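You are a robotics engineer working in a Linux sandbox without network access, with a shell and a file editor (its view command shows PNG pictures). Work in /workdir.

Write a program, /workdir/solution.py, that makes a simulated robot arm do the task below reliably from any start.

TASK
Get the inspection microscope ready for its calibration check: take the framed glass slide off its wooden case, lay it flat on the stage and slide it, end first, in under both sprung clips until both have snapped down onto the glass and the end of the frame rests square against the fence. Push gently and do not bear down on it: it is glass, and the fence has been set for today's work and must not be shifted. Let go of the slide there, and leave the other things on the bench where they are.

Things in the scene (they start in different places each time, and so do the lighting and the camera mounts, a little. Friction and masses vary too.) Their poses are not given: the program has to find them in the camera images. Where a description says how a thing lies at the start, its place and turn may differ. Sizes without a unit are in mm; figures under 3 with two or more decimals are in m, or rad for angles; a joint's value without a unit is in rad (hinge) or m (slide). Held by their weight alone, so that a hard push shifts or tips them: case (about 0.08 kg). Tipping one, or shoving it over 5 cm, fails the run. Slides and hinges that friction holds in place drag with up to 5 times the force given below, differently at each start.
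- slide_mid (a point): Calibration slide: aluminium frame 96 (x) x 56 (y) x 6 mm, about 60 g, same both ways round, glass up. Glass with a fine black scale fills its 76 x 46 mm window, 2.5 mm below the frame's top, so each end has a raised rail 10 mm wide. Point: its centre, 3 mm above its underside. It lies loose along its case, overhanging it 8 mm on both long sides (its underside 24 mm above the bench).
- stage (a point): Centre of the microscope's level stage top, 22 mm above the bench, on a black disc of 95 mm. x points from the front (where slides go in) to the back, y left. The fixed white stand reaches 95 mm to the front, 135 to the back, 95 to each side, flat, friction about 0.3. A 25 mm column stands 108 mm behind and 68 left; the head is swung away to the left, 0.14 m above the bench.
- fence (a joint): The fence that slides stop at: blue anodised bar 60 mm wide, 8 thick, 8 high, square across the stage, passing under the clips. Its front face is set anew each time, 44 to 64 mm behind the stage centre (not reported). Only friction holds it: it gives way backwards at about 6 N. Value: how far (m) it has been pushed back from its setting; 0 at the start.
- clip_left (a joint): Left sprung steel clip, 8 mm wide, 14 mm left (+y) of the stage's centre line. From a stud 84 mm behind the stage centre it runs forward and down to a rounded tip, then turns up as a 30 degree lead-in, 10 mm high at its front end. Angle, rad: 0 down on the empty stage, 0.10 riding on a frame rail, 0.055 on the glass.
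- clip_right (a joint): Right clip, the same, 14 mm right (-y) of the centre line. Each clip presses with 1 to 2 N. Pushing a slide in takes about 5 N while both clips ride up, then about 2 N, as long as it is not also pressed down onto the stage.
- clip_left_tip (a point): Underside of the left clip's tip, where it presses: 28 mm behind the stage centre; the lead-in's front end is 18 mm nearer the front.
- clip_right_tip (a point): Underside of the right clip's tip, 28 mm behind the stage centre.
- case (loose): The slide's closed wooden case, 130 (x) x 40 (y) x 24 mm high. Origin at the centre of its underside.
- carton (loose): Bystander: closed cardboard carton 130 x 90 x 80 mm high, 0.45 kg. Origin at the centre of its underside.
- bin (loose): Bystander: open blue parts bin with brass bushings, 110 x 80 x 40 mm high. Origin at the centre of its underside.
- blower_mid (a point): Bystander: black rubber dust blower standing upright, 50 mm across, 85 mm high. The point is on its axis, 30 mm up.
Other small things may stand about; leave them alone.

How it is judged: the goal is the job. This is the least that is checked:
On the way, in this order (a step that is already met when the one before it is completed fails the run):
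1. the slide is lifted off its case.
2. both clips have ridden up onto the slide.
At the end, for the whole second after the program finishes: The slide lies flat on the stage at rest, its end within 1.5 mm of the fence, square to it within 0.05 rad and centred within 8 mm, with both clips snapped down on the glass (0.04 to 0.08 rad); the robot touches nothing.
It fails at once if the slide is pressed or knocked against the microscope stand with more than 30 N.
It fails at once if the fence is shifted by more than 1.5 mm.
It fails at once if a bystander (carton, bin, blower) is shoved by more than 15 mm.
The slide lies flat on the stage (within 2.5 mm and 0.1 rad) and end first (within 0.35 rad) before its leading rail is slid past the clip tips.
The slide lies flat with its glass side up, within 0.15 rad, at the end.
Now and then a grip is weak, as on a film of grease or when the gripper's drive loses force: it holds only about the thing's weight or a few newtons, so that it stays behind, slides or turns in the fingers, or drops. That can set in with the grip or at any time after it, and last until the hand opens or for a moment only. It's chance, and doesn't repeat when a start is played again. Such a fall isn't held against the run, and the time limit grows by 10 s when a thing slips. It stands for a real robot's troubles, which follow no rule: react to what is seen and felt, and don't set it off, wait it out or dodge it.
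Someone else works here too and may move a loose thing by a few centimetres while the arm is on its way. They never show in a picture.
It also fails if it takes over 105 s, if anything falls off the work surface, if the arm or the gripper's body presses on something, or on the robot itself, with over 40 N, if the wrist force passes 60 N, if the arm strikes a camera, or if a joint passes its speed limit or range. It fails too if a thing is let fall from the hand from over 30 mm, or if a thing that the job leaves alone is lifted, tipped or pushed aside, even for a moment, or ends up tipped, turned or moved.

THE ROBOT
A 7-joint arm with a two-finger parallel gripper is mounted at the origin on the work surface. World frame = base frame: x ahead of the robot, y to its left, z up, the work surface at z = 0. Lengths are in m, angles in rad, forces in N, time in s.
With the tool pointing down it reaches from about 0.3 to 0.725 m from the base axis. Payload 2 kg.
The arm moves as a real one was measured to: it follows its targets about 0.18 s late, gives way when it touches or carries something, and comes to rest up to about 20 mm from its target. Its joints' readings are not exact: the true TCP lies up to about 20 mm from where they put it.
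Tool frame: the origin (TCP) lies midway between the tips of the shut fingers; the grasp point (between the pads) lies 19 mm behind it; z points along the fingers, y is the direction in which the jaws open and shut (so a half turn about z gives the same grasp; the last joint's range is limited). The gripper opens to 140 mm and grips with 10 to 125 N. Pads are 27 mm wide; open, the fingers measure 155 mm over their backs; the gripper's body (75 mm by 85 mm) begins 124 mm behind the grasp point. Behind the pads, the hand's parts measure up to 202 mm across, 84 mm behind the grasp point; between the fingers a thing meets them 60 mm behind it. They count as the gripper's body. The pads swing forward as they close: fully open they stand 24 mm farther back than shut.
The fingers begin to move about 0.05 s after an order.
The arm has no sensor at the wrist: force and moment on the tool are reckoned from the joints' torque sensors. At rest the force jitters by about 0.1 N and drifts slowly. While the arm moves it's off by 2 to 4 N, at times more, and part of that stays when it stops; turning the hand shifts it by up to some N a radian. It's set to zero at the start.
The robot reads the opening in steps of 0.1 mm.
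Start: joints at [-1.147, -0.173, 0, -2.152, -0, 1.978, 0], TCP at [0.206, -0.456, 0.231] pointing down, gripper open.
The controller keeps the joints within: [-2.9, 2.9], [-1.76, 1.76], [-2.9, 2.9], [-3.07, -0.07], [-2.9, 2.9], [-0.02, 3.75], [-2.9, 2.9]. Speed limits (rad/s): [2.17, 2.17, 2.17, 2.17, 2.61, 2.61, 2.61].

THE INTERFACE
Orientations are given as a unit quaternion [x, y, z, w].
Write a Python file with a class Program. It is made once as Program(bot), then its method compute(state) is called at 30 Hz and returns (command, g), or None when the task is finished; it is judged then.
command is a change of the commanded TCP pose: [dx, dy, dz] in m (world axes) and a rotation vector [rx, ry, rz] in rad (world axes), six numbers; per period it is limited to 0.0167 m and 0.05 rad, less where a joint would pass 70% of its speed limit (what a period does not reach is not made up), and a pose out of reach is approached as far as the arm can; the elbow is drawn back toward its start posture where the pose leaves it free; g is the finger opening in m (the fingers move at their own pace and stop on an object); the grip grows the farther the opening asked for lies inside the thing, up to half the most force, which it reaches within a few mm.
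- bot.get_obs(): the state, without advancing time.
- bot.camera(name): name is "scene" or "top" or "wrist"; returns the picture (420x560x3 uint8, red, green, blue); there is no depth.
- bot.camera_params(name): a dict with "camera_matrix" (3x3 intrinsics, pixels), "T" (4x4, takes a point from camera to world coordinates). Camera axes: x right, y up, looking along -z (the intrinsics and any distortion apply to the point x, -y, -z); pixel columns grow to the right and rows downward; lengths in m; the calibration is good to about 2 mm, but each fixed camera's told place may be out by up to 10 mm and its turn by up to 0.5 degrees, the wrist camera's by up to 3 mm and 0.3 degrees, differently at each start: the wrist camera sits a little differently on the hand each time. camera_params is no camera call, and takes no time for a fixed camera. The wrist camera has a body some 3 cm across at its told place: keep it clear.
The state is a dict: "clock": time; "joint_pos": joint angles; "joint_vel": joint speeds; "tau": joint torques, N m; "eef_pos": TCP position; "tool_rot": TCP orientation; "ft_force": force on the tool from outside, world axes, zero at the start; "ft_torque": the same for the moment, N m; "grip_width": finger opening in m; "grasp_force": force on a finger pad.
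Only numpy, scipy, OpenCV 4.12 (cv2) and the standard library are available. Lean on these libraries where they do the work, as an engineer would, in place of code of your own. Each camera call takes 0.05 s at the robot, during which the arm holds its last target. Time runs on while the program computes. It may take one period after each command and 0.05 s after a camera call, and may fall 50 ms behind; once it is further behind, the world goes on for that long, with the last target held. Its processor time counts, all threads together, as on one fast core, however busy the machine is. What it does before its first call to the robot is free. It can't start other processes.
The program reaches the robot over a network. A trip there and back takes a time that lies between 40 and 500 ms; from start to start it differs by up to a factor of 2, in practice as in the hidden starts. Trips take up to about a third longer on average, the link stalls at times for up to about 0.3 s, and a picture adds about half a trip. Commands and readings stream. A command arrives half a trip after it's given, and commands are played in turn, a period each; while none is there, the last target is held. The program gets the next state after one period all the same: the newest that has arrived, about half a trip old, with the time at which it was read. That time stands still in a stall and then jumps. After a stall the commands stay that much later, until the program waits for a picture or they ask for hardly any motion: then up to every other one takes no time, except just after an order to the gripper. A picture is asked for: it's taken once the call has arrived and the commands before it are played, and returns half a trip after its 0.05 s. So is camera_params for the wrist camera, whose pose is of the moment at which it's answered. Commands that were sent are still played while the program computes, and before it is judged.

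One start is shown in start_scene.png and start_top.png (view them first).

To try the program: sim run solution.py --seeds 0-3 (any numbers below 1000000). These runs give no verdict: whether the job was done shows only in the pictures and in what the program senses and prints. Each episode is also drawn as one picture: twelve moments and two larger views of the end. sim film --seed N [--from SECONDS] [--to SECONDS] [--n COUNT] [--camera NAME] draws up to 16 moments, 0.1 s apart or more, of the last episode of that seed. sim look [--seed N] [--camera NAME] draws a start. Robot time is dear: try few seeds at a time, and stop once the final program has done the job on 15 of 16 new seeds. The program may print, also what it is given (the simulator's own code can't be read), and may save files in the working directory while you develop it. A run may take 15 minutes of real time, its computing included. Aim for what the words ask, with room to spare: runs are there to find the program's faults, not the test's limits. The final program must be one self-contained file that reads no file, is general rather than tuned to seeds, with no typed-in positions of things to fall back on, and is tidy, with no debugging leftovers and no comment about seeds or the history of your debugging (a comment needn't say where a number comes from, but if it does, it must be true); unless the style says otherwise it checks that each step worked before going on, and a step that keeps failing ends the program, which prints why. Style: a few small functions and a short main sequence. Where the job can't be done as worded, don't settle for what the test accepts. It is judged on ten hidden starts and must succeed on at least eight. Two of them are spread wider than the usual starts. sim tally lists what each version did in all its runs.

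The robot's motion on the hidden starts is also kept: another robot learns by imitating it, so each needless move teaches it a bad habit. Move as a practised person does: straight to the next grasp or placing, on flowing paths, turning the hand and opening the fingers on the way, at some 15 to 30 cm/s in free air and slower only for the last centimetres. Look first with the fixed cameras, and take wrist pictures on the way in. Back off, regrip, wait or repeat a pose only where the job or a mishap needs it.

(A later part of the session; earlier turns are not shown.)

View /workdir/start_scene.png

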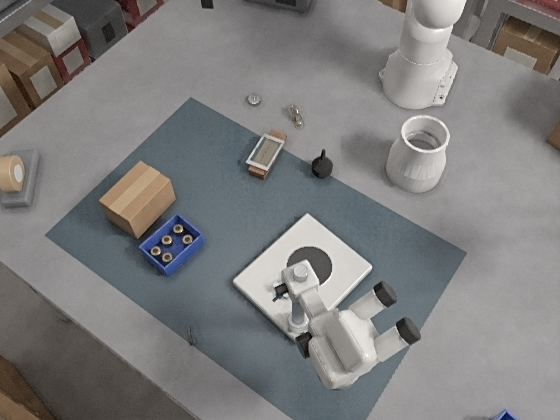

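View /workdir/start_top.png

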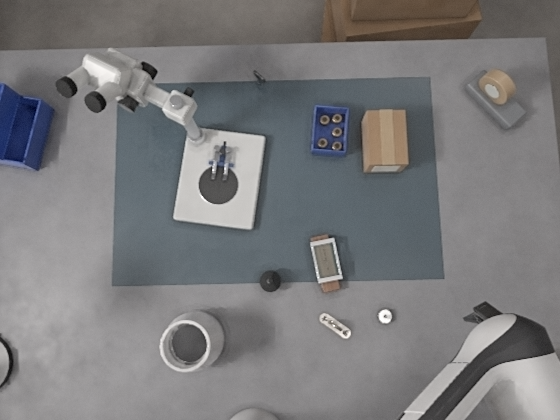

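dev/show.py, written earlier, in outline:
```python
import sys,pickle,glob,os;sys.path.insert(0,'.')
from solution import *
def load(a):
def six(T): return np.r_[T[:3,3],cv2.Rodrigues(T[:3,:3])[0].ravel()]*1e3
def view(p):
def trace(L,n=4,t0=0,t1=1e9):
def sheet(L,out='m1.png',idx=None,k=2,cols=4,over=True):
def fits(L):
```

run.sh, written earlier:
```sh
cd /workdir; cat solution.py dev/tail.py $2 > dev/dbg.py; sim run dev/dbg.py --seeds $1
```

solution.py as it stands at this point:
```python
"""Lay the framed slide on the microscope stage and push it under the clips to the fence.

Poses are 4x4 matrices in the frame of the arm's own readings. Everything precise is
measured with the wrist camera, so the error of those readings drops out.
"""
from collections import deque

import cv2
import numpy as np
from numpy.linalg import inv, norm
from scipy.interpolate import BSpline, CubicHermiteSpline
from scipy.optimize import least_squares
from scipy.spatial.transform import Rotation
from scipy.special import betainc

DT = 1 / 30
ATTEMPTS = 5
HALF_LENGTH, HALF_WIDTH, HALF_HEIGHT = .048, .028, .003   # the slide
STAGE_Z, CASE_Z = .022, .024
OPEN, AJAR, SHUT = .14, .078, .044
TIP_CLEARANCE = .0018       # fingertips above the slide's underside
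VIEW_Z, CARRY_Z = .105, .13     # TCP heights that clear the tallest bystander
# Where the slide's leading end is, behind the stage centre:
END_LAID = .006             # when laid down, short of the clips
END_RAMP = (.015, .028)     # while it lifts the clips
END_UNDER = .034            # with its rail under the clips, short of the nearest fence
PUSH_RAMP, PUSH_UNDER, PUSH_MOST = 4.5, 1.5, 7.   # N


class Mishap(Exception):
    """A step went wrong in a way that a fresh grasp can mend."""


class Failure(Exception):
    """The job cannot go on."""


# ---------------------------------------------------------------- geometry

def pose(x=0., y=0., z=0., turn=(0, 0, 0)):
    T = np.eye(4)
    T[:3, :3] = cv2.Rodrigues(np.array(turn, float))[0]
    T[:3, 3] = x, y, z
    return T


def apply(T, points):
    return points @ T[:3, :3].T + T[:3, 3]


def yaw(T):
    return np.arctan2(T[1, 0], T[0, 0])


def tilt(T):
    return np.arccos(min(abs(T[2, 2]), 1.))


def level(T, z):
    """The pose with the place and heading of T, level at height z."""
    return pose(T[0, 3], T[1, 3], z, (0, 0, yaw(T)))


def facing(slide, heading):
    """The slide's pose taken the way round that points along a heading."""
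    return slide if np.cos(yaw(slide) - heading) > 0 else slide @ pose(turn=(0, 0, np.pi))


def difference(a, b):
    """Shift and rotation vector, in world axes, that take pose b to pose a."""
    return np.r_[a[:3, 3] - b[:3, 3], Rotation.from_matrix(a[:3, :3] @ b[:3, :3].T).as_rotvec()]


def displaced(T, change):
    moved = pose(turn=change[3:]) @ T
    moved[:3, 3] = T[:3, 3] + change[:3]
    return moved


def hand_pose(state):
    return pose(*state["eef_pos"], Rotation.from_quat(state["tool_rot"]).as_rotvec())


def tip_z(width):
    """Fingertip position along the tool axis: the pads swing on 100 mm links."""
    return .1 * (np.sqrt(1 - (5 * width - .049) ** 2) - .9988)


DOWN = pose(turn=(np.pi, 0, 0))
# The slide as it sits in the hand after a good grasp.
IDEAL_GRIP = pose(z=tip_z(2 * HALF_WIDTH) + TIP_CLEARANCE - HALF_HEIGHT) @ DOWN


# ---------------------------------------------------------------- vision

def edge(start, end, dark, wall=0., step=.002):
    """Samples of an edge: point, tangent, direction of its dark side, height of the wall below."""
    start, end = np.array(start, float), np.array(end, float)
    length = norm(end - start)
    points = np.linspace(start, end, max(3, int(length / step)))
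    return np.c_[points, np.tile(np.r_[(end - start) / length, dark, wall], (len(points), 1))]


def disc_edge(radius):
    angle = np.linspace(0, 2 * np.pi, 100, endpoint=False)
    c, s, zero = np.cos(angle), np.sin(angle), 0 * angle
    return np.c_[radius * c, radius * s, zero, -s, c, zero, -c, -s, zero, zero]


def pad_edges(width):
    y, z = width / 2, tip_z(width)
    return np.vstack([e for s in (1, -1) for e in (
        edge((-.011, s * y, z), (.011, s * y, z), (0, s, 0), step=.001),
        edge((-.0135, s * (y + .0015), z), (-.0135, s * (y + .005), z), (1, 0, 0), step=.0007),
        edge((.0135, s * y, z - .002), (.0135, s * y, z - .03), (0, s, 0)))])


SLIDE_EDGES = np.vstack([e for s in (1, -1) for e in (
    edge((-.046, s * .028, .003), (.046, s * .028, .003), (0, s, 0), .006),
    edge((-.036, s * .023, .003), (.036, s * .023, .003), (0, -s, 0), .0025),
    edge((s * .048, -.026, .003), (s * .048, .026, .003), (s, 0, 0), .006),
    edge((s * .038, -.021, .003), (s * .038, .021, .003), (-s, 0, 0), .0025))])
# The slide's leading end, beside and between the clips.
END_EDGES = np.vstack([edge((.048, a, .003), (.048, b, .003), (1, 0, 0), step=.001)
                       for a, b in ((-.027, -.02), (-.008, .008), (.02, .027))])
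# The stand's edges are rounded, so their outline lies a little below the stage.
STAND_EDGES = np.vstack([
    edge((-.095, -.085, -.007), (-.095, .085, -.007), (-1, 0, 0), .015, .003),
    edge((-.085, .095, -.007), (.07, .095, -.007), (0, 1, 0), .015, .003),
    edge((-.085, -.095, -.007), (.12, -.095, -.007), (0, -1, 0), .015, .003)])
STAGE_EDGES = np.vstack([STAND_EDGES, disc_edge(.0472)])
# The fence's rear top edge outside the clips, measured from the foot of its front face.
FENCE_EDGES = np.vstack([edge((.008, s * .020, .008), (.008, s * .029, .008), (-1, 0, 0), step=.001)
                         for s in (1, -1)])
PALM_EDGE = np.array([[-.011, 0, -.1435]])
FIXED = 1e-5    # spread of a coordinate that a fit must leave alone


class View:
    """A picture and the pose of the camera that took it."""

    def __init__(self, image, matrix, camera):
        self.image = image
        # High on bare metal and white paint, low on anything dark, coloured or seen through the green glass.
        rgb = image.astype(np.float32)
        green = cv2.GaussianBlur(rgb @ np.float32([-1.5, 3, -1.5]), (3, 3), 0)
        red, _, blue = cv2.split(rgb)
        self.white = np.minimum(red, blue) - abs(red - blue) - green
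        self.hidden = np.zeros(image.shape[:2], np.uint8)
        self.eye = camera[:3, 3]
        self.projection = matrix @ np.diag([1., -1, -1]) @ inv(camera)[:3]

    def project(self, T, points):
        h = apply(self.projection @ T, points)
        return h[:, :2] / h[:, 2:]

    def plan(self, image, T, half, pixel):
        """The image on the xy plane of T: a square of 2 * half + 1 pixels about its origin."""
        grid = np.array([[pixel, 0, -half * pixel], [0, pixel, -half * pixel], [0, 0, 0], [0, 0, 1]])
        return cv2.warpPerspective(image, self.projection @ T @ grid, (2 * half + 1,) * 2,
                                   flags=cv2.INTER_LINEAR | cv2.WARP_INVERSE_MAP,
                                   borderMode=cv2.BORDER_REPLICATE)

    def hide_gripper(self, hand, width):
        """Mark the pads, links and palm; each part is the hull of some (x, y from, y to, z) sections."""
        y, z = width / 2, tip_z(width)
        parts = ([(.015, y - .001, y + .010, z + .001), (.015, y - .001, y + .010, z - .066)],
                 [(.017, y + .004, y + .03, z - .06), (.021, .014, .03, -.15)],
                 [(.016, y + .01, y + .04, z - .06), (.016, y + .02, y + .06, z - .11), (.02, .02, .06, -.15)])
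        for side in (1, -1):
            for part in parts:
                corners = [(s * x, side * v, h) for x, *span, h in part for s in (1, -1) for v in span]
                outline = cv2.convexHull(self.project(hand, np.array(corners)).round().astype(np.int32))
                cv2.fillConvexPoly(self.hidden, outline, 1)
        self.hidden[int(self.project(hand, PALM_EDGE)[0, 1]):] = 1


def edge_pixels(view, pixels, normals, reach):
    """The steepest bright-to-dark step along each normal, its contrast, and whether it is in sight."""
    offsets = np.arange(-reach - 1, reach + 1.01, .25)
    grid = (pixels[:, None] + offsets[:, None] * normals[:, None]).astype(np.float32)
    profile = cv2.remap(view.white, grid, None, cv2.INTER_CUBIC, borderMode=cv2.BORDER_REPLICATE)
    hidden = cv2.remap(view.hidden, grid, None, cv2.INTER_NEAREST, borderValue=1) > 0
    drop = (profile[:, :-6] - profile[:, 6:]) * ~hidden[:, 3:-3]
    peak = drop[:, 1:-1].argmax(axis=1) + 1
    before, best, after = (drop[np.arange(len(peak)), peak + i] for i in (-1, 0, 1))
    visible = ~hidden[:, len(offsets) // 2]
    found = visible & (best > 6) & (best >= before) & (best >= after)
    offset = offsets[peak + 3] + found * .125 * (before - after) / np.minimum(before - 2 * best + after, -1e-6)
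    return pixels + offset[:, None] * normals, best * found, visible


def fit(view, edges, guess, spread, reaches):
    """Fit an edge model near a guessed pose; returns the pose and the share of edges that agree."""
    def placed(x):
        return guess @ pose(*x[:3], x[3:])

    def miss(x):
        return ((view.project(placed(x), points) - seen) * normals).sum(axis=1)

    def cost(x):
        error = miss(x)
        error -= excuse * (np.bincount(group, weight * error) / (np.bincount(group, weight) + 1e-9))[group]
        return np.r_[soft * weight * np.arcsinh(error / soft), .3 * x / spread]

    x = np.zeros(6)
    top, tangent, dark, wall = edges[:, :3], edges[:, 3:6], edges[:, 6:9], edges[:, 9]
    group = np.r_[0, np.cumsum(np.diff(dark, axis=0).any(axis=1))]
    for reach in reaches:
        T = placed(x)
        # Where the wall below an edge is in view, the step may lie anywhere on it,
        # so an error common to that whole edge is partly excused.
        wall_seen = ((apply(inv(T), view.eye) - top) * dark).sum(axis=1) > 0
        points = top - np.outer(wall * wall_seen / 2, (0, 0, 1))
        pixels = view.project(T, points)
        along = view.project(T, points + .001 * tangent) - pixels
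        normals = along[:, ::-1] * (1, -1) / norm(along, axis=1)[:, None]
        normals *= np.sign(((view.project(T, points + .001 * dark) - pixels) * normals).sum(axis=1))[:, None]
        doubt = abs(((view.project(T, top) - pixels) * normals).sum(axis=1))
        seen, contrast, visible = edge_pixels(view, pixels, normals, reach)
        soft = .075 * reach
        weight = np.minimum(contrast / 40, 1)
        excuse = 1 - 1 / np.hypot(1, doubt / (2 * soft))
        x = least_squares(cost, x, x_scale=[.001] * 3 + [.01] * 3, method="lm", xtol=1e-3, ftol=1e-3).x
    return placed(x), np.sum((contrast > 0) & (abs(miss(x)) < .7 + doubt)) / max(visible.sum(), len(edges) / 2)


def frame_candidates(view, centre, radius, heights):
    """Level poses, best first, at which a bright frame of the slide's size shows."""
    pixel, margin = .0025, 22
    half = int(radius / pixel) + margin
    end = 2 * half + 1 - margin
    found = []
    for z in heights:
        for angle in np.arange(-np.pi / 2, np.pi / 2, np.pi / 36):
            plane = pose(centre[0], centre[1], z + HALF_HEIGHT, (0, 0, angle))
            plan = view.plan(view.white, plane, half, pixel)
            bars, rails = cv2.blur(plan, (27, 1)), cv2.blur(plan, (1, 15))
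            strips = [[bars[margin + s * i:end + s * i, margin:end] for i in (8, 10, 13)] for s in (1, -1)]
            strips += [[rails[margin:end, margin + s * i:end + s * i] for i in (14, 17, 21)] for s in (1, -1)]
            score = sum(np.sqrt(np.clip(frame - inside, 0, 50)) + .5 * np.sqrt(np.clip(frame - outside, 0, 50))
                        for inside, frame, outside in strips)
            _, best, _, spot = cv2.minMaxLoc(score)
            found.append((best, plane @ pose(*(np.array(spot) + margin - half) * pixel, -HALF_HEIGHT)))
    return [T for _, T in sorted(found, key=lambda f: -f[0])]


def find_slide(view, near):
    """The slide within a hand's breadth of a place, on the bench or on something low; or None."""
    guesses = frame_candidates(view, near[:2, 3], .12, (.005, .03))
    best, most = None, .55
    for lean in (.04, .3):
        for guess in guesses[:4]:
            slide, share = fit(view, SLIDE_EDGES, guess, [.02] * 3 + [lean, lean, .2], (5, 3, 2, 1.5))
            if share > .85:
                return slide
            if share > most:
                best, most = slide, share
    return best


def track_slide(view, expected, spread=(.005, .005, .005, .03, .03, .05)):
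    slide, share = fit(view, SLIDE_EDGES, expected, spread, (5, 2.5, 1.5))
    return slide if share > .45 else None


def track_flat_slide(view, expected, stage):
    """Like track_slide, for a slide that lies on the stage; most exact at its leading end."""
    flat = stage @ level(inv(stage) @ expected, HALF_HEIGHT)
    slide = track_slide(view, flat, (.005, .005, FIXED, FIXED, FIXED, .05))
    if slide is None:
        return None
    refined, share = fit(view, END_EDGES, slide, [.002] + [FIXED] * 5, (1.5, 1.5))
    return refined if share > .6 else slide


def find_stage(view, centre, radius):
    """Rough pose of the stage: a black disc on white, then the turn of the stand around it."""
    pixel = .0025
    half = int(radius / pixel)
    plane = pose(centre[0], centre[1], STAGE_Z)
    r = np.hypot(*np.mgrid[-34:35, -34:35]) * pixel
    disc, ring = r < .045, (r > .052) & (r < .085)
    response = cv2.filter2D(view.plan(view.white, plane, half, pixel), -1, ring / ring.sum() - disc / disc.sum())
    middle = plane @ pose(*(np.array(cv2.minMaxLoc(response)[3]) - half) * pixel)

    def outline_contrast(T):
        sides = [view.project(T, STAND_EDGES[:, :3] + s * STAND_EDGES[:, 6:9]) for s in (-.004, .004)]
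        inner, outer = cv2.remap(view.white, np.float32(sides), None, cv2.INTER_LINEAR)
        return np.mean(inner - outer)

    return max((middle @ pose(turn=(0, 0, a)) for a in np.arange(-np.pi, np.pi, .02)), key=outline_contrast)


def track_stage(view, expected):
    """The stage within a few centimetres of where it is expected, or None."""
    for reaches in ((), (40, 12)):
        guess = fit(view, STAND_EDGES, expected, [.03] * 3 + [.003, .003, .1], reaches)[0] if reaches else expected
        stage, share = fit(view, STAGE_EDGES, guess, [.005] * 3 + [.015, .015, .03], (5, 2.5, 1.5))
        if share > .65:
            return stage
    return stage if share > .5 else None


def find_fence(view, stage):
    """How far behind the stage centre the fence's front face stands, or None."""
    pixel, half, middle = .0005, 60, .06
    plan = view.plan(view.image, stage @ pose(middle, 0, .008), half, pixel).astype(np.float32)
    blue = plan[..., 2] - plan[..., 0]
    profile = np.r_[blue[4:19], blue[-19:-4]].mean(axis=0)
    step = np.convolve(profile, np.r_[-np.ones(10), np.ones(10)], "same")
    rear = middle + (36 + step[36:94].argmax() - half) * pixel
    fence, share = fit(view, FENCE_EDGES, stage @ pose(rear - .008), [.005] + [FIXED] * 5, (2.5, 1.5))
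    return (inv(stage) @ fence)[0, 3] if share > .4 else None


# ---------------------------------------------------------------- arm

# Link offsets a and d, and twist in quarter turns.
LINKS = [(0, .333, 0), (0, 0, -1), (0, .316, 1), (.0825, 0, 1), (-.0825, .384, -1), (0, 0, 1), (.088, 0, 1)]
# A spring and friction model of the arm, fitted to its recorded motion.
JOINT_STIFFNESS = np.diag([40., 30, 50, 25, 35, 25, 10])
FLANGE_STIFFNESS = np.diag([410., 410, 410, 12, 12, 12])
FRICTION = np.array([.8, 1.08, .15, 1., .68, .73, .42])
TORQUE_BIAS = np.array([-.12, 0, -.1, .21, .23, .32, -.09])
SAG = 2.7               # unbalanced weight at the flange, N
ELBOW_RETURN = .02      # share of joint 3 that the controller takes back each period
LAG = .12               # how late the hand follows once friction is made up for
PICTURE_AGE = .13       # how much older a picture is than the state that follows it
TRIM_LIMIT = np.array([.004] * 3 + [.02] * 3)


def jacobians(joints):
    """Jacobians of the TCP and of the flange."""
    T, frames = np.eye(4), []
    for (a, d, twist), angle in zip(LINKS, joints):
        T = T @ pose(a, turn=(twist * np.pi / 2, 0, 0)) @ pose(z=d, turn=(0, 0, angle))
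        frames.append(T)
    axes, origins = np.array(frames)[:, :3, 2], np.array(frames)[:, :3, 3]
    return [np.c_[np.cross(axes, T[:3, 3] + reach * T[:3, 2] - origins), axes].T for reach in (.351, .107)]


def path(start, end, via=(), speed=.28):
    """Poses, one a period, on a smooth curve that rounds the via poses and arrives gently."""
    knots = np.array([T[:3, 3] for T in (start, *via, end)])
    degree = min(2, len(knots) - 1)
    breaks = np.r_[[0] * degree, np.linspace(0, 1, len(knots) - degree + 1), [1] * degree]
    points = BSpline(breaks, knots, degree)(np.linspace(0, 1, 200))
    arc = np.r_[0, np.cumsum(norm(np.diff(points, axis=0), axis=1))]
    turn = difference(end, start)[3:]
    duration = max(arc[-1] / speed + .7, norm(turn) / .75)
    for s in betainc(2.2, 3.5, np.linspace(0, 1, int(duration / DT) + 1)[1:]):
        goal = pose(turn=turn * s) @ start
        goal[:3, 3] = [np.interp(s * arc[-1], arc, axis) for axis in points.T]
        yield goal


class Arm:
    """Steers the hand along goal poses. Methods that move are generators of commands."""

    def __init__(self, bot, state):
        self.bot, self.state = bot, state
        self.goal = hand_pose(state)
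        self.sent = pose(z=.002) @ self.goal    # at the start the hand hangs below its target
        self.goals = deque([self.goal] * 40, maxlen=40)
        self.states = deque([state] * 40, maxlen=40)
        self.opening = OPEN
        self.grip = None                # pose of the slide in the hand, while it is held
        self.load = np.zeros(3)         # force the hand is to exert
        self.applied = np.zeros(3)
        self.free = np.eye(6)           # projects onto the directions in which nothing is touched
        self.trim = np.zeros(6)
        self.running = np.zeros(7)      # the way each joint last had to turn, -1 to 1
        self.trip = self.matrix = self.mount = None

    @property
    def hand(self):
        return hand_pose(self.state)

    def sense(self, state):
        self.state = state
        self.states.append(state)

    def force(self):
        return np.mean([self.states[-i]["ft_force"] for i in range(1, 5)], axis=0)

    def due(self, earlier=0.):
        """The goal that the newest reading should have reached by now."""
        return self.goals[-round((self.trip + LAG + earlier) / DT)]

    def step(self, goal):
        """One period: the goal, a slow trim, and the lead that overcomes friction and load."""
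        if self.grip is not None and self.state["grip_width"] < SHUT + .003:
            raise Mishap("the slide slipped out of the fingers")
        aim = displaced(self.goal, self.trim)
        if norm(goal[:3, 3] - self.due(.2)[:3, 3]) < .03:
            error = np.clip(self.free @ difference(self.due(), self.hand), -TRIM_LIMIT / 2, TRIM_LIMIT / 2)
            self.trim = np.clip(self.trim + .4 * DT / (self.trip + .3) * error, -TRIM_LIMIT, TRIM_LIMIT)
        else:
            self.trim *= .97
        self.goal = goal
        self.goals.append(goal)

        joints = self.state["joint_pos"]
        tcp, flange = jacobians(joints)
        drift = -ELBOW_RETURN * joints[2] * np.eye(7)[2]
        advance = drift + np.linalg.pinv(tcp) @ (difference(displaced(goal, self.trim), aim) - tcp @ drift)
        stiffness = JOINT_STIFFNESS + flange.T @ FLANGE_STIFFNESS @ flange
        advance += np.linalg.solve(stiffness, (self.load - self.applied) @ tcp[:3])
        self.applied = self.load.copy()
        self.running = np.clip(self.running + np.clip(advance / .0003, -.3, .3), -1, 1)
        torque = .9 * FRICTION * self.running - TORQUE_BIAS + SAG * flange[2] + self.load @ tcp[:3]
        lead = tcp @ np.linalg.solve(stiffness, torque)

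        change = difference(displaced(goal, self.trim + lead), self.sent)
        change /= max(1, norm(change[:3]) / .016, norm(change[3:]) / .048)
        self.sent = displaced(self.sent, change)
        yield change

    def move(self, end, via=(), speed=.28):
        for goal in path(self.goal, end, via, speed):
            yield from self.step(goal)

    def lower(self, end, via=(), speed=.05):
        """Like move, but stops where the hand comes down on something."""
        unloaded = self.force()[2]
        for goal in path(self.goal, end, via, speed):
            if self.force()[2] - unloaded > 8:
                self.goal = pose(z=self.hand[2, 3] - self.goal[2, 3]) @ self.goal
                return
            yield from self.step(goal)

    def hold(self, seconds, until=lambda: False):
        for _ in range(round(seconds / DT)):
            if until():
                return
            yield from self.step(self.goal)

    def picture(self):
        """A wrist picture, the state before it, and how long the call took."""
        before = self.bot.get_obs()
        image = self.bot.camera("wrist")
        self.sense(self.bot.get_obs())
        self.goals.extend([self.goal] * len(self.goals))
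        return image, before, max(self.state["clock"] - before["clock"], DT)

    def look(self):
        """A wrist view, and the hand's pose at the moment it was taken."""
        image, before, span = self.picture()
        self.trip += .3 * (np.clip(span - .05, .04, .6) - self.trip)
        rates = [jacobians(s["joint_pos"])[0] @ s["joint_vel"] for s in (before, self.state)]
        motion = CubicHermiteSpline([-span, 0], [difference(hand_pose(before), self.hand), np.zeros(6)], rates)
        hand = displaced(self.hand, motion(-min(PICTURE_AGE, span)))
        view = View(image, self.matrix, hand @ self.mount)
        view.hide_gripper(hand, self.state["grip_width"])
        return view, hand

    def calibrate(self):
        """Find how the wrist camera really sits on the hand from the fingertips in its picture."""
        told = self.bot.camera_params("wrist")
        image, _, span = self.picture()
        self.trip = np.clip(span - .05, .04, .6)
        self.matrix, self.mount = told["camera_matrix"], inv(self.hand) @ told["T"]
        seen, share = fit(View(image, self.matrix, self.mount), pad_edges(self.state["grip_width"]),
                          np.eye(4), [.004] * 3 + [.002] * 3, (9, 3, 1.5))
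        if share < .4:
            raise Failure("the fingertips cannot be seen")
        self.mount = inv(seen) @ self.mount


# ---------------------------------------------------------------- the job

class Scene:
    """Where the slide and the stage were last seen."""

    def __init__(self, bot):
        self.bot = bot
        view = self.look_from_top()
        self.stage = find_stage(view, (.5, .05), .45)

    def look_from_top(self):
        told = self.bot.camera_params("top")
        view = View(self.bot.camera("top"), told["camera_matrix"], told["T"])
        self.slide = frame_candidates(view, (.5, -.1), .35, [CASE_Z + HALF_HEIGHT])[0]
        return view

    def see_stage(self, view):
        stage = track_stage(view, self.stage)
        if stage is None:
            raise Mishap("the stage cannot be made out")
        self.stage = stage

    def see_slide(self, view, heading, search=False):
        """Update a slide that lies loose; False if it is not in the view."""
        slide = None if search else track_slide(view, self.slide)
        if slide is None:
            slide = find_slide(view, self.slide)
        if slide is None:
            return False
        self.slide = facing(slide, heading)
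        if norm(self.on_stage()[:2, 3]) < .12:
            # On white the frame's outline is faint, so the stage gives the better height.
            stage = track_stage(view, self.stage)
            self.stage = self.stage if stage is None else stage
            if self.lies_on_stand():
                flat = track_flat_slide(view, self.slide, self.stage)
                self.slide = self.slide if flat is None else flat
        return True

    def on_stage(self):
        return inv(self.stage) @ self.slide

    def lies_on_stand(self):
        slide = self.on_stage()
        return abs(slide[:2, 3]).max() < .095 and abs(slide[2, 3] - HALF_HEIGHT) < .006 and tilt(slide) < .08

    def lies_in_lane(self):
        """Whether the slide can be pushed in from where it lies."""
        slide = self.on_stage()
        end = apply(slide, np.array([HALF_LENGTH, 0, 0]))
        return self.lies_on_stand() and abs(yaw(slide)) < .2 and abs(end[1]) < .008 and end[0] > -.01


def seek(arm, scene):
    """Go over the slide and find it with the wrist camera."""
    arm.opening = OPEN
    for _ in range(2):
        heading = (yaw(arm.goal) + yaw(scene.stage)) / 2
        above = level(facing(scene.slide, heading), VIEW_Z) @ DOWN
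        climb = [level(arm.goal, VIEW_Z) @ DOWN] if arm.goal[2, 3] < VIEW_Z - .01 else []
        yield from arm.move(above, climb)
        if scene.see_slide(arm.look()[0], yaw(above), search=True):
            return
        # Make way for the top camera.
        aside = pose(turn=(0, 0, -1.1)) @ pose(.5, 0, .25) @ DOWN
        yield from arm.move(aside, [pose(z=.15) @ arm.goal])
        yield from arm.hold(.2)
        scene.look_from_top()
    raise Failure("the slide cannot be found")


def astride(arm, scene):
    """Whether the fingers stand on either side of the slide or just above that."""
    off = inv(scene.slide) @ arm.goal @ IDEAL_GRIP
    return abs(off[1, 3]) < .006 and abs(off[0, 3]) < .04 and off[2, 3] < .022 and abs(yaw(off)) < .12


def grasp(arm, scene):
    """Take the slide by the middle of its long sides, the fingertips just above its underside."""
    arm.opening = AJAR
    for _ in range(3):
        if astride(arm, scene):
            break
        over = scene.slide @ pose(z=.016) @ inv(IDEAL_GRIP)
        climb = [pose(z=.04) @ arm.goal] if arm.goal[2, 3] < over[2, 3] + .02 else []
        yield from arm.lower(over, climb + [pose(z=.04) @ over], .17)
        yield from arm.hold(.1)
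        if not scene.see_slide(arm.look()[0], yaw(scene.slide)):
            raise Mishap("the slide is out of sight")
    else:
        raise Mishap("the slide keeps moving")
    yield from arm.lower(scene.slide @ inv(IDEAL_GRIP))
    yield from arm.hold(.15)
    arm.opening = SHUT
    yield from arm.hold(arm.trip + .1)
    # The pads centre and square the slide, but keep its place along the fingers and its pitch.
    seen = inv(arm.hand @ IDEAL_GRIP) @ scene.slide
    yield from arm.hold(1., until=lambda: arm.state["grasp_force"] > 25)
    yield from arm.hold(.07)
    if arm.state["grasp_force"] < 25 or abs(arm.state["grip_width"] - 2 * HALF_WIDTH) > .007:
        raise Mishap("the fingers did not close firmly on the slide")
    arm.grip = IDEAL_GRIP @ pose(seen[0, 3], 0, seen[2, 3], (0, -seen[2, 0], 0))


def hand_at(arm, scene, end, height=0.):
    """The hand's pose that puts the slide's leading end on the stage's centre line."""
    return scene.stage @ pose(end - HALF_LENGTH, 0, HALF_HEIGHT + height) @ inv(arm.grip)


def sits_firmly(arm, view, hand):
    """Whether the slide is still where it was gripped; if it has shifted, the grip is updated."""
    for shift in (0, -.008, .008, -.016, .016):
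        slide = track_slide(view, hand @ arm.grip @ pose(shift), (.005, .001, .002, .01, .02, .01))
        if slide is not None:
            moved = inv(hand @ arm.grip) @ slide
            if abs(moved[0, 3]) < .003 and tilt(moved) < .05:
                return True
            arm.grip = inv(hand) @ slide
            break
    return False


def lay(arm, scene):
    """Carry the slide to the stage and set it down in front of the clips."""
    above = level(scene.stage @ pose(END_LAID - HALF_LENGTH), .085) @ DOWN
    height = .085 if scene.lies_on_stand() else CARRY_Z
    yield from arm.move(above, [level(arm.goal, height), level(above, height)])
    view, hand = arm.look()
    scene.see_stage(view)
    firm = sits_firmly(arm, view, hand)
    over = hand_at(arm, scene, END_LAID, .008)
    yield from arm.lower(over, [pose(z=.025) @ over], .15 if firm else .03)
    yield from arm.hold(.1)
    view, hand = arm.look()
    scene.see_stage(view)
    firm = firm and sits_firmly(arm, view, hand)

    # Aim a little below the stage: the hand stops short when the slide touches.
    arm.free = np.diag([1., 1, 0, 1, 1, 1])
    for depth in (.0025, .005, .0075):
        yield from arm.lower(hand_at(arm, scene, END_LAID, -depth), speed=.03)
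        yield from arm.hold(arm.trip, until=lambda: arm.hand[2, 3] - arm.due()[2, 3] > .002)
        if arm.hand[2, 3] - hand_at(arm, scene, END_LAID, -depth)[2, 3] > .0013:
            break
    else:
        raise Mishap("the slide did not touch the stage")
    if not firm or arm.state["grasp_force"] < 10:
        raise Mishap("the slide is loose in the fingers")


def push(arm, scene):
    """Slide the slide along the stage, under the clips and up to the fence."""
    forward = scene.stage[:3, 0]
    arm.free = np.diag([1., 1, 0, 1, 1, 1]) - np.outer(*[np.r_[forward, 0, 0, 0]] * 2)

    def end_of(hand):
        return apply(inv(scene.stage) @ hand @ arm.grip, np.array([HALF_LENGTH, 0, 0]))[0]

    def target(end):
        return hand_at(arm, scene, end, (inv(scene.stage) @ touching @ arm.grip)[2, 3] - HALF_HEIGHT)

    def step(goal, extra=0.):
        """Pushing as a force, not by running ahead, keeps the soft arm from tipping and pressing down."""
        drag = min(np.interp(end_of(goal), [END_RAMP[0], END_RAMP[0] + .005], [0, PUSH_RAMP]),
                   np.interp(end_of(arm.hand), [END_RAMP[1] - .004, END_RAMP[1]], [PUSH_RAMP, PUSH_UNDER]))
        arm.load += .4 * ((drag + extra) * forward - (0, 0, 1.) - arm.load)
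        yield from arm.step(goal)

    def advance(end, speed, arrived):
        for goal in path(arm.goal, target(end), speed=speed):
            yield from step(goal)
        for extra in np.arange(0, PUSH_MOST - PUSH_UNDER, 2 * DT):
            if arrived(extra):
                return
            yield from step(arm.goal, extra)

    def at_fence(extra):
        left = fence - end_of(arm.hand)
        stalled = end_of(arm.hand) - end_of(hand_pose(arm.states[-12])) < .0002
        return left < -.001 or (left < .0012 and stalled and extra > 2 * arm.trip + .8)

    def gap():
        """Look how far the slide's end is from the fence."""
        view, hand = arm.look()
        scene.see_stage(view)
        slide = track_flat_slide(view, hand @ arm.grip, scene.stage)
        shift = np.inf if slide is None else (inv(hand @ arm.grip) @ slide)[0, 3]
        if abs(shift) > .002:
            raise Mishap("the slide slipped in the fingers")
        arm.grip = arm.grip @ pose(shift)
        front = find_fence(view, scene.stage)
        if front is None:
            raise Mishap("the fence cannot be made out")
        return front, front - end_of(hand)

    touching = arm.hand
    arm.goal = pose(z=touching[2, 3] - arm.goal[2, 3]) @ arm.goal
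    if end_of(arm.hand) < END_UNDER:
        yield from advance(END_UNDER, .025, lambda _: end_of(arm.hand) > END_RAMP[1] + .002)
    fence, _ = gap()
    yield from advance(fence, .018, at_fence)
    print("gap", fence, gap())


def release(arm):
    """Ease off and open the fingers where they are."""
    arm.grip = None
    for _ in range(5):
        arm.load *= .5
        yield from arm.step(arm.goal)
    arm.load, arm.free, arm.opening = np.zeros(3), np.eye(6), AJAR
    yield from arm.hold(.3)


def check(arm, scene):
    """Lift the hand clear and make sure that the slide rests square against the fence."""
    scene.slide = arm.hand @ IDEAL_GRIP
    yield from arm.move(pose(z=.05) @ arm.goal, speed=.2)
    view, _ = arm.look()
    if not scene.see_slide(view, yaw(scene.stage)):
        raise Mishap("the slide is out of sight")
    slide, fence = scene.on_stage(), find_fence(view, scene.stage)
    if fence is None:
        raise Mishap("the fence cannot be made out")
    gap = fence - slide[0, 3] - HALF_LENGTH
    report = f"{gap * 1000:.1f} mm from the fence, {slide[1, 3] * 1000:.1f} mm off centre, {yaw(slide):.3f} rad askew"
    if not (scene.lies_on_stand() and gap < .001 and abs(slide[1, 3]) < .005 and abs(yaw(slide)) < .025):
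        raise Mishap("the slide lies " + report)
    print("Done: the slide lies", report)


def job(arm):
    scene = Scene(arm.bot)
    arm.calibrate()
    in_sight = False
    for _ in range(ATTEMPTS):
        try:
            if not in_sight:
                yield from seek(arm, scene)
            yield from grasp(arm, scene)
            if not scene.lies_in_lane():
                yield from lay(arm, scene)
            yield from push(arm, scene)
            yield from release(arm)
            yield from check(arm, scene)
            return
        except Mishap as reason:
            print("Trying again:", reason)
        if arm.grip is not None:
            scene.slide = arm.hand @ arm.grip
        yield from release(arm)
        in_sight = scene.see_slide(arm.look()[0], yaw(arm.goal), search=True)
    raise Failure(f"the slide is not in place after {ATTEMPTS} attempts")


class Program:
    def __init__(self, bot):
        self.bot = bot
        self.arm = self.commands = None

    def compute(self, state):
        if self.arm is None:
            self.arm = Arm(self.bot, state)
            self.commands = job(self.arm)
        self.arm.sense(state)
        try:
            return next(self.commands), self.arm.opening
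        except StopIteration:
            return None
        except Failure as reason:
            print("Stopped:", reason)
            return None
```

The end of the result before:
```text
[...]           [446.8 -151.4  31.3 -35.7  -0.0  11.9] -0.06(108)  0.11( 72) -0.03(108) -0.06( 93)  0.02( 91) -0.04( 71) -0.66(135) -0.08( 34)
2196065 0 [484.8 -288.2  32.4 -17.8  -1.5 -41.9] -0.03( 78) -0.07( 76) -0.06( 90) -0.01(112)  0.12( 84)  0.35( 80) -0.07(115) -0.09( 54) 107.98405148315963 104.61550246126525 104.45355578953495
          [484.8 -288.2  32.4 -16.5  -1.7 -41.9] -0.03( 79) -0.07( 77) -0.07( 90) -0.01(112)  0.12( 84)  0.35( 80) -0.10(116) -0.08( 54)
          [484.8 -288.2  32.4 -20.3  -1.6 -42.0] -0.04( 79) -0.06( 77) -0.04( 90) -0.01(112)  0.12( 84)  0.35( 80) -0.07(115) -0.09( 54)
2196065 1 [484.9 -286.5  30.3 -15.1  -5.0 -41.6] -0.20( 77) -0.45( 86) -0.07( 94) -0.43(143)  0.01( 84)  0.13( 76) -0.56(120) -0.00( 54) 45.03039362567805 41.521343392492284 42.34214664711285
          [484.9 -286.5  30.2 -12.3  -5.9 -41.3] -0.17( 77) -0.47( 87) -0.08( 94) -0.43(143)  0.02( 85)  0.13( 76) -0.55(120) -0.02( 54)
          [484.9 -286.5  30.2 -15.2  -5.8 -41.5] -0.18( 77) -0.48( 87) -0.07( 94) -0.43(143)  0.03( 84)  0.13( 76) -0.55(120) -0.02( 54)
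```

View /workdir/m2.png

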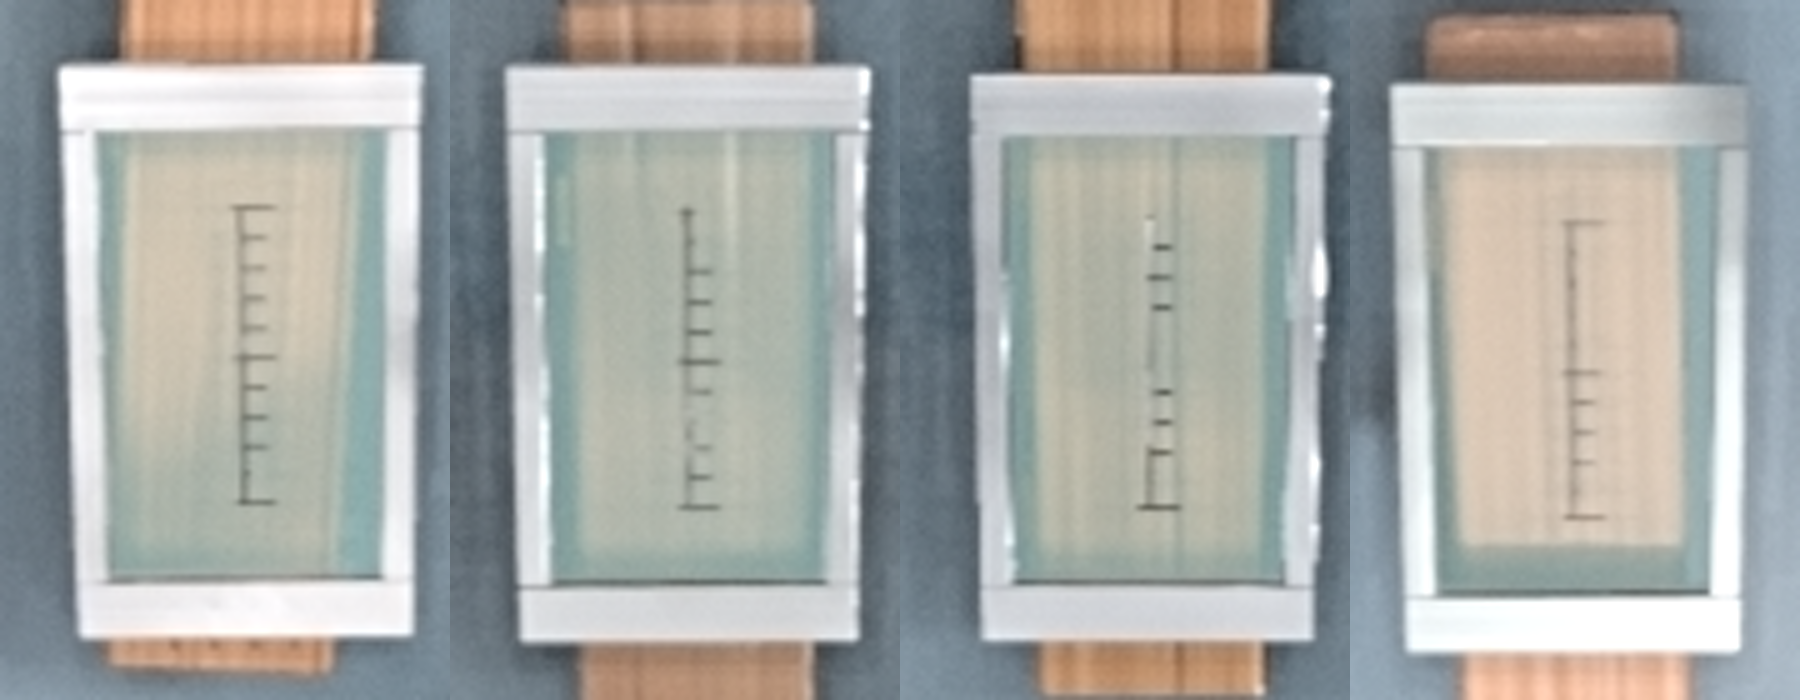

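```bash
cd /workdir; python3 - <<'E'
s=open('solution.py').read()
def rep(a,b):
    global s
    assert a in s,a
    s=s.replace(a,b)
def between(a,b,new):
    global s
    i=s.index(a);j=s.index(b,i);s=s[:i]+new+s[j:]
rep("import BSpline, CubicHermiteSpline","import BSpline")
rep("OPEN, AJAR, SHUT = .14, .078, .044","OPEN, AJAR, SNUG, SHUT = .14, .078, .062, .044")
rep("TIP_CLEARANCE = .0018","TIP_CLEARANCE = .0022")
rep("END_UNDER = .034","END_UNDER = .032")
rep("PUSH_RAMP, PUSH_UNDER, PUSH_MOST = 4.5, 1.5, 7.   # N","PUSH_RAMP, PUSH_UNDER = 4.5, 2.     # expected drag on and past the clips' lead-in, N\nPUSH_RATE, PUSH_EXTRA = 2., 4.      # how fast (N/s) and how far (N) the push may grow beyond that")
rep('''# The fence's rear top edge outside the clips, measured from the foot of its front face.
FENCE_EDGES = np.vstack([edge((.008, s * .020, .008), (.008, s * .029, .008), (-1, 0, 0), step=.001)''','''# The fence's rear top edge outside the clips, from the foot of its front face. It shows 0.5 mm early.
FENCE_EDGES = np.vstack([edge((.0075, s * .020, .008), (.0075, s * .029, .008), (-1, 0, 0), step=.001)''')
between("def track_stage","def find_fence",'''def track_stage(view, expected, rough):
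    """The stage near its expected pose, a few centimetres off if that is rough; or None."""
    if rough:
        expected, _ = fit(view, STAND_EDGES, expected, [.03] * 3 + [.003, .003, .1], (40, 12))
    lean = .015 if rough else .002
    stage, share = fit(view, STAGE_EDGES, expected, [.005] * 3 + [lean, lean, .03], (6, 3, 1.5))
    return stage if share > .55 else None


''')
rep("PICTURE_AGE = .13 ","PICTURE_AGE = .1  ")
rep("        self.applied = np.zeros(3)\n","")
between("        drift = -ELBOW","        self.running = np.clip",'''        drift = -ELBOW_RETURN * joints[2] * np.eye(7)[2]
        motion = difference(displaced(goal, self.trim), aim)
        motion[:2] += .0001 * self.load[:2]     # while pushing, the joints keep running that way
        advance = drift + np.linalg.pinv(tcp) @ (motion - tcp @ drift)
''')
rep("np.linalg.solve(stiffness, torque)","np.linalg.solve(JOINT_STIFFNESS + flange.T @ FLANGE_STIFFNESS @ flange, torque)")
between("    def picture(self)","    def calibrate",'''    def picture(self):
        """A wrist picture; the time it takes tells how long a trip over the link is."""
        asked = self.bot.get_obs()["clock"]
        image = self.bot.camera("wrist")
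        self.sense(self.bot.get_obs())
        self.trips.append(self.state["clock"] - asked - .05)
        self.trip = np.clip(np.median(self.trips), .04, .7)
        self.goals.extend([self.goal] * len(self.goals))
        return image

    def look(self):
        """A wrist view, and the hand's pose at the moment it was taken."""
        image = self.picture()
        hand = displaced(self.hand, -PICTURE_AGE * jacobians(self.state["joint_pos"])[0] @ self.state["joint_vel"])
        view = View(image, self.matrix, hand @ self.mount)
        view.hide_gripper(hand, self.state["grip_width"])
        return view, hand

''')
rep('''        image, _, span = self.picture()
        self.trip = np.clip(span - .05, .04, .6)
''','''        image = self.picture()
''')
rep("        self.trip = self.matrix","        self.trips = []\n        self.trip = self.matrix")
rep('''    def due(self''','''    def travel(self, periods):
        """How far the hand has moved in the last few periods."""
        return norm(self.state["eef_pos"] - self.states[-1 - periods]["eef_pos"])

    def due(self''')
rep('''        self.stage = find_stage(view, (.5, .05), .45)
''','''        self.stage, self.stage_rough = find_stage(view, (.5, .05), .45), True
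''')
between("    def see_stage","    def see_slide",'''    def see_stage(self, view):
        """Update the stage; False if it cannot be made out."""
        stage = None if self.stage_rough else track_stage(view, self.stage, False)
        if stage is None:
            stage = track_stage(view, self.stage, True)
        if stage is None:
            return False
        self.stage, self.stage_rough = stage, False
        return True

''')
between("        if norm(self.on_stage()","        return True\n\n    def on_stage",'''        if norm(self.on_stage()[:2, 3]) < .12 and self.see_stage(view) and self.lies_on_stand():
            # On white the frame's outline is faint, so the stage gives the better height.
            flat = track_flat_slide(view, self.slide, self.stage)
            self.slide = self.slide if flat is None else flat
''')
between("def grasp(","def hand_at",'''def reach(arm, scene):
    """Bring the fingers down on either side of the slide's middle."""
    arm.opening = AJAR
    for _ in range(3):
        if astride(arm, scene):
            yield from arm.lower(scene.slide @ inv(IDEAL_GRIP))
            return
        over = scene.slide @ pose(z=.016) @ inv(IDEAL_GRIP)
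        climb = [pose(z=.04) @ arm.goal] if arm.goal[2, 3] < over[2, 3] + .02 else []
        yield from arm.lower(over, climb + [pose(z=.04) @ over], .17)
        yield from arm.hold(.2)
        if not scene.see_slide(arm.look()[0], yaw(scene.slide)):
            raise Mishap("the slide is out of sight")
    raise Mishap("the slide keeps moving")


def grasp(arm, scene):
    """Close on the slide's long sides, with the fingertips just above its underside."""
    arm.opening = SNUG
    yield from arm.hold(.2)
    for _ in range(3):
        view, _ = arm.look()
        if not (scene.see_slide(view, yaw(scene.slide)) and astride(arm, scene)):
            raise Mishap("the slide is not between the fingers")
        off = inv(arm.hand @ IDEAL_GRIP) @ scene.slide
        if abs(off[2, 3]) < .0008 and abs(off[0, 3]) < .004:
            break
        yield from arm.lower(scene.slide @ inv(IDEAL_GRIP))
        yield from arm.hold(.3)
    # The pads swing forward as they close, so a sudden squeeze would knock the slide down.
    for arm.opening in np.r_[np.linspace(SNUG - .004, .05, 7), SHUT]:
        yield from arm.step(arm.goal)
    yield from arm.hold(arm.trip + .6, until=lambda: arm.state["grasp_force"] > 20)
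    if arm.state["grasp_force"] < 20 or abs(arm.state["grip_width"] - 2 * HALF_WIDTH) > .007:
        raise Mishap("the fingers did not close firmly on the slide")
    # The pads centre and square the slide, but keep its place along the fingers and its pitch.
    arm.grip = IDEAL_GRIP @ pose(off[0, 3], 0, off[2, 3], (0, -off[2, 0], 0))


''')
rep("tilt(moved) < .05","tilt(moved) < .08")
between("def lay(","def release",'''def carry(arm, scene):
    """Bring the slide just above the stage, in front of the clips; True if it still sits firmly."""
    above = level(scene.stage @ pose(END_LAID - HALF_LENGTH), .085) @ DOWN
    height = .085 if scene.lies_on_stand() else CARRY_Z
    yield from arm.move(above, [level(arm.goal, height), level(above, height)])
    view, hand = arm.look()
    if not scene.see_stage(view):
        raise Failure("the stage cannot be made out")
    firm = sits_firmly(arm, view, hand)
    over = hand_at(arm, scene, END_LAID, .008)
    yield from arm.lower(over, [pose(z=.025) @ over], .13 if firm else .02)
    yield from arm.hold(.2)
    view, hand = arm.look()
    scene.see_stage(view)
    return firm and sits_firmly(arm, view, hand)


def lay(arm, scene):
    """Set the slide down on the stage by aiming a little below it until the hand stops short."""
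    firm = yield from carry(arm, scene)
    arm.free = np.diag([1., 1, 0, 1, 1, 1])
    for depth in (.0025, .005, .0075):
        yield from arm.lower(hand_at(arm, scene, END_LAID, -depth), speed=.015)
        yield from arm.hold(arm.trip, until=lambda: arm.hand[2, 3] - arm.goal[2, 3] > .0013 > 9 * arm.travel(5))
        height = arm.hand[2, 3] - hand_at(arm, scene, END_LAID)[2, 3]
        if height + depth > .0013:
            break
    else:
        raise Mishap("the slide did not touch the stage")
    if not firm or height > .0025 or arm.state["grasp_force"] < 10:
        raise Mishap("the slide is loose in the fingers")


def end_of(arm, scene, hand):
    """How far behind the stage centre the held slide's leading end is."""
    return apply(inv(scene.stage) @ hand @ arm.grip, np.array([HALF_LENGTH, 0, 0]))[0]


def push(arm, scene, end, speed, arrived):
    """Slide the slide along the stage to a place, then push slowly harder until it has arrived.

    The drag is met with a force along the stage: a target that merely ran ahead
    would tip the soft arm and press the slide down.
    """
    def step(goal, extra=0.):
        drag = min(np.interp(end_of(arm, scene, goal), [END_RAMP[0], END_RAMP[0] + .005], [0, PUSH_RAMP]),
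                   np.interp(end_of(arm, scene, arm.hand), [END_RAMP[1] - .003, END_RAMP[1]], [PUSH_RAMP, PUSH_UNDER]))
        arm.load += .4 * ((drag + extra) * forward - (0, 0, .5) - arm.load)
        yield from arm.step(goal)

    forward = scene.stage[:3, 0]
    arm.free = np.diag([1., 1, 0, 1, 1, 1]) - np.outer(np.r_[forward, 0, 0, 0], np.r_[forward, 0, 0, 0])
    height = (inv(scene.stage) @ arm.hand @ arm.grip)[2, 3] - HALF_HEIGHT
    arm.goal = pose(z=arm.hand[2, 3] - arm.goal[2, 3]) @ arm.goal
    for goal in path(arm.goal, hand_at(arm, scene, end, height), speed=speed):
        yield from step(goal)
    for extra in np.arange(0, PUSH_EXTRA + PUSH_RATE * arm.trip, PUSH_RATE * DT):
        if arrived(extra):
            break
        yield from step(arm.goal, min(extra, PUSH_EXTRA))
    for _ in range(4):
        yield from step(arm.goal)


def see_fence(arm, scene):
    """Where the fence stands, and the gap between it and the held slide."""
    view, hand = arm.look()
    scene.see_stage(view)
    slide = track_flat_slide(view, hand @ arm.grip, scene.stage)
    shift = np.inf if slide is None else (inv(hand @ arm.grip) @ slide)[0, 3]
    if abs(shift) > .004:
        raise Mishap("the slide slipped in the fingers")
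    arm.grip = arm.grip @ pose(shift)
    fence = find_fence(view, scene.stage)
    if fence is None:
        raise Mishap("the fence cannot be made out")
    return fence, fence - end_of(arm, scene, hand)


def insert(arm, scene):
    """Push the slide under the clips, look for the fence, and push on until the slide stops there."""
    def under_clips(_=None):
        return end_of(arm, scene, arm.hand) > END_RAMP[1]

    def at_fence(extra):
        gap = fence - end_of(arm, scene, arm.hand)
        stalled = arm.travel(10) < .0002 and extra > PUSH_RATE * arm.trip + .8
        return gap < -.001 or (gap < .001 and stalled)

    if not under_clips():
        yield from push(arm, scene, END_UNDER, .025, under_clips)
        yield from arm.hold(.6, until=lambda: arm.travel(3) < .001)
        if not under_clips():
            raise Mishap("the slide is stuck at the clips")
    fence, _ = see_fence(arm, scene)
    yield from push(arm, scene, fence, .018, at_fence)


''')
rep('''            yield from grasp(arm, scene)
''','''            yield from reach(arm, scene)
            yield from grasp(arm, scene)
''')
rep("yield from push(arm, scene)\n","yield from insert(arm, scene)\n")
between("    for _ in range(5):\n        arm.load *= .5","    arm.load, arm.free","")
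rep('''    arm.load, arm.free, arm.opening = np.zeros(3), np.eye(6), AJAR
    yield from arm.hold(.3)
''','''    arm.load, arm.free = np.zeros(3), np.eye(6)
    yield from arm.hold(.1)
    arm.opening = AJAR
    yield from arm.hold(.2)
''')
rep('''def see_fence(arm, scene):
    """Where the fence stands, and the gap between it and the held slide."""''','''def see_fence(arm, scene):
    """Where the fence stands; also checks where the slide now sits in the fingers."""''')
rep("    return fence, fence - end_of(arm, scene, hand)","    return fence");rep("fence, _ = see_fence","fence = see_fence")
open('solution.py','w').write(s)
E
cat > dev/sum.py <<'E'
from show import *
for a in sys.argv[1:]:
    L=load(a);lg=L['log'];print('==',a,[ (p['where'][:5],round(p['st']['clock'],1)) for p in L['pics']])
    def seg(k): return [r for r in lg if k in r['ph']]
    P=seg('push')
    if P:
        R=pose(turn=(0,0,yaw(P[0]['goal'])))[:3,:3].T;F=np.array([R@r['st']['ft_force'] for r in P]);E=np.array([difference(hand_pose(r['st']),r['due']) for r in P[20:]])
        F-=np.mean([R@r['st']['ft_force'] for r in seg('lay/lower')[:10] or P[:5]],0)
        print('  push Fx %.1f Fz %.1f..%.1f end Fx %.1f; gripF max %.0f min %.0f; ez %.1f..%.1f; rot %.0f'%(F[:,0].min(),F[:,2].min(),F[:,2].max(),F[-1,0],max(r['st']['grasp_force'] for r in P),min(r['st']['grasp_force'] for r in P),E[:,2].min()*1e3,E[:,2].max()*1e3,norm(E[:,3:],axis=1).max()*1e3))
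    print('  peak|F| %.1f'%max(norm(r['st']['ft_force']) for r in lg),'shares',' '.join('%d:%.2f'%(j,q) for j,n,g,T,q in L['fits'] if n in(258,275,18,82)))
    for i,p in enumerate(L['pics']):
        f={n:T for j,n,g,T,q in L['fits'] if j==i}
        if p['where']=='grasp' and 258 in f: print('  in hand',six(inv(p['hand']@IDEAL_GRIP)@f[258]))
        if 18 in f and 28 in f: print('  ',p['where'],'fence %.1f end %.1f'%((inv(f[275])@f[18])[0,3]*1e3,(inv(f[275])@f[28])[0,3]*1e3+48),six(inv(f[275])@f[28])[[1,5]],'hand z %.1f'%((inv(f[275])@p['hand'])[2,3]*1e3))
E
sh dev/run.sh 4-7 | tee out.txt | grep -v drawn; python3 dev/sum.py $(grep -o 'run_[0-9]*' out.txt | cut -c5-)
```

```text
seed 4: ran (23.97 s, 0.06 s of it while the program computed)
  peaks (forces smoothed over 0.04 s; joint_speed as a share of its limit): {'wrist_N': 6.26, 'joint_speed': 0.59}
  printed:
    Done: the slide lies 0.4 mm from the fence, 0.9 mm off centre, -0.006 rad askew
    /workdir/data/run_2197895.pkl trip 0.42
seed 5: ran (22.73 s, 0.05 s of it while the program computed)
  peaks (forces smoothed over 0.04 s; joint_speed as a share of its limit): {'wrist_N': 6.55, 'joint_speed': 0.26}
  printed:
    Done: the slide lies 0.6 mm from the fence, 0.2 mm off centre, -0.003 rad askew
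    /workdir/data/run_2197866.pkl trip 0.37
seed 6: ran (24.27 s)
  peaks (forces smoothed over 0.04 s; joint_speed as a share of its limit): {'wrist_N': 6.39, 'joint_speed': 0.41}
  printed:
    Done: the slide lies 0.7 mm from the fence, 1.0 mm off centre, 0.001 rad askew
    /workdir/data/run_2197895.pkl trip 0.47
seed 7: ran (23.46 s, 0.1 s of it while the program computed)
  peaks (forces smoothed over 0.04 s; joint_speed as a share of its limit): {'wrist_N': 13.1, 'joint_speed': 0.26}
  printed:
    Done: the slide lies 0.1 mm from the fence, -0.7 mm off centre, -0.007 rad askew
    /workdir/data/run_2197884.pkl trip 0.50
4 run
== 2197895 [('seek', 4.0), ('reach', 5.7), ('grasp', 7.4), ('grasp', 8.9), ('carry', 11.9), ('carry', 13.7), ('see_f', 17.8), ('check', 22.5)]
  push Fx -7.1 Fz -3.1..2.6 end Fx -4.7; gripF max 63 min 62; ez -0.3..0.4; rot 9
  peak|F| 10.1 shares -1:0.85 0:1.00 1:0.99 2:0.98 3:0.92 4:0.76 4:0.53 5:0.92 5:0.75 6:0.83 6:0.72 6:0.83 7:0.91 7:0.86 7:0.91 7:1.00
  in hand [  0.5   0.5  -1.2   0.9  -2.2  -1.9]
  in hand [ -0.2   0.4  -0.8  -5.5 -13.9   1.2]
   see_fence fence 55.6 end 40.5 [ -1.0  -9.7] hand z 1.0
   check fence 55.8 end 55.3 [  0.9  -5.5] hand z 51.5
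== 2197866 [('seek', 3.5), ('reach', 5.2), ('grasp', 6.8), ('grasp', 8.2), ('carry', 11.5), ('carry', 13.2), ('see_f', 17.4), ('check', 21.3)]
  push Fx -7.4 Fz -3.7..5.7 end Fx -3.6; gripF max 64 min 64; ez -0.0..0.5; rot 8
  peak|F| 8.1 shares -1:0.83 0:0.98 1:0.97 2:0.94 3:0.95 4:0.75 4:0.56 5:0.83 5:0.73 6:0.79 6:0.61 6:0.83 7:0.77 7:0.83 7:0.74 7:0.83
  in hand [ -1.3   0.9  -1.1   7.4   0.8   1.8]
  in hand [ -0.6  -0.2  -0.6   2.7   0.3  -0.7]
   see_fence fence 44.9 end 40.9 [ -0.5  -1.5] hand z 0.4
   check fence 44.7 end 44.1 [  0.2  -2.8] hand z 51.0
== 2197895 [('seek', 4.0), ('reach', 5.7), ('grasp', 7.4), ('grasp', 8.9), ('carry', 11.9), ('carry', 13.7), ('see_f', 17.8), ('check', 22.5)]
  push Fx -7.1 Fz -3.1..2.6 end Fx -4.7; gripF max 63 min 62; ez -0.3..0.4; rot 9
  peak|F| 10.1 shares -1:0.85 0:1.00 1:0.99 2:0.98 3:0.92 4:0.76 4:0.53 5:0.92 5:0.75 6:0.83 6:0.72 6:0.83 7:0.91 7:0.86 7:0.91 7:1.00
  in hand [  0.5   0.5  -1.2   0.9  -2.2  -1.9]
  in hand [ -0.2   0.4  -0.8  -5.5 -13.9   1.2]
   see_fence fence 55.6 end 40.5 [ -1.0  -9.7] hand z 1.0
   check fence 55.8 end 55.3 [  0.9  -5.5] hand z 51.5
== 2197884 [('seek', 3.8), ('reach', 5.6), ('grasp', 7.4), ('carry', 11.3), ('carry', 13.3), ('see_f', 17.3), ('check', 21.9)]
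  push Fx -20.8 Fz -3.1..57.7 end Fx -5.0; gripF max 65 min 12; ez -0.4..2.7; rot 9
  peak|F| 62.1 shares -1:0.88 0:1.00 1:1.00 2:1.00 3:0.76 3:0.62 4:0.91 4:0.72 5:0.88 5:0.76 5:0.83 6:0.90 6:0.78 6:0.91 6:1.00
  in hand [  0.0   1.5  -0.6   6.6 -13.6   0.3]
   see_fence fence 49.8 end 25.3 [  1.4  -6.8] hand z 1.3
   check fence 49.2 end 49.1 [ -0.7  -7.1] hand z 51.7
```

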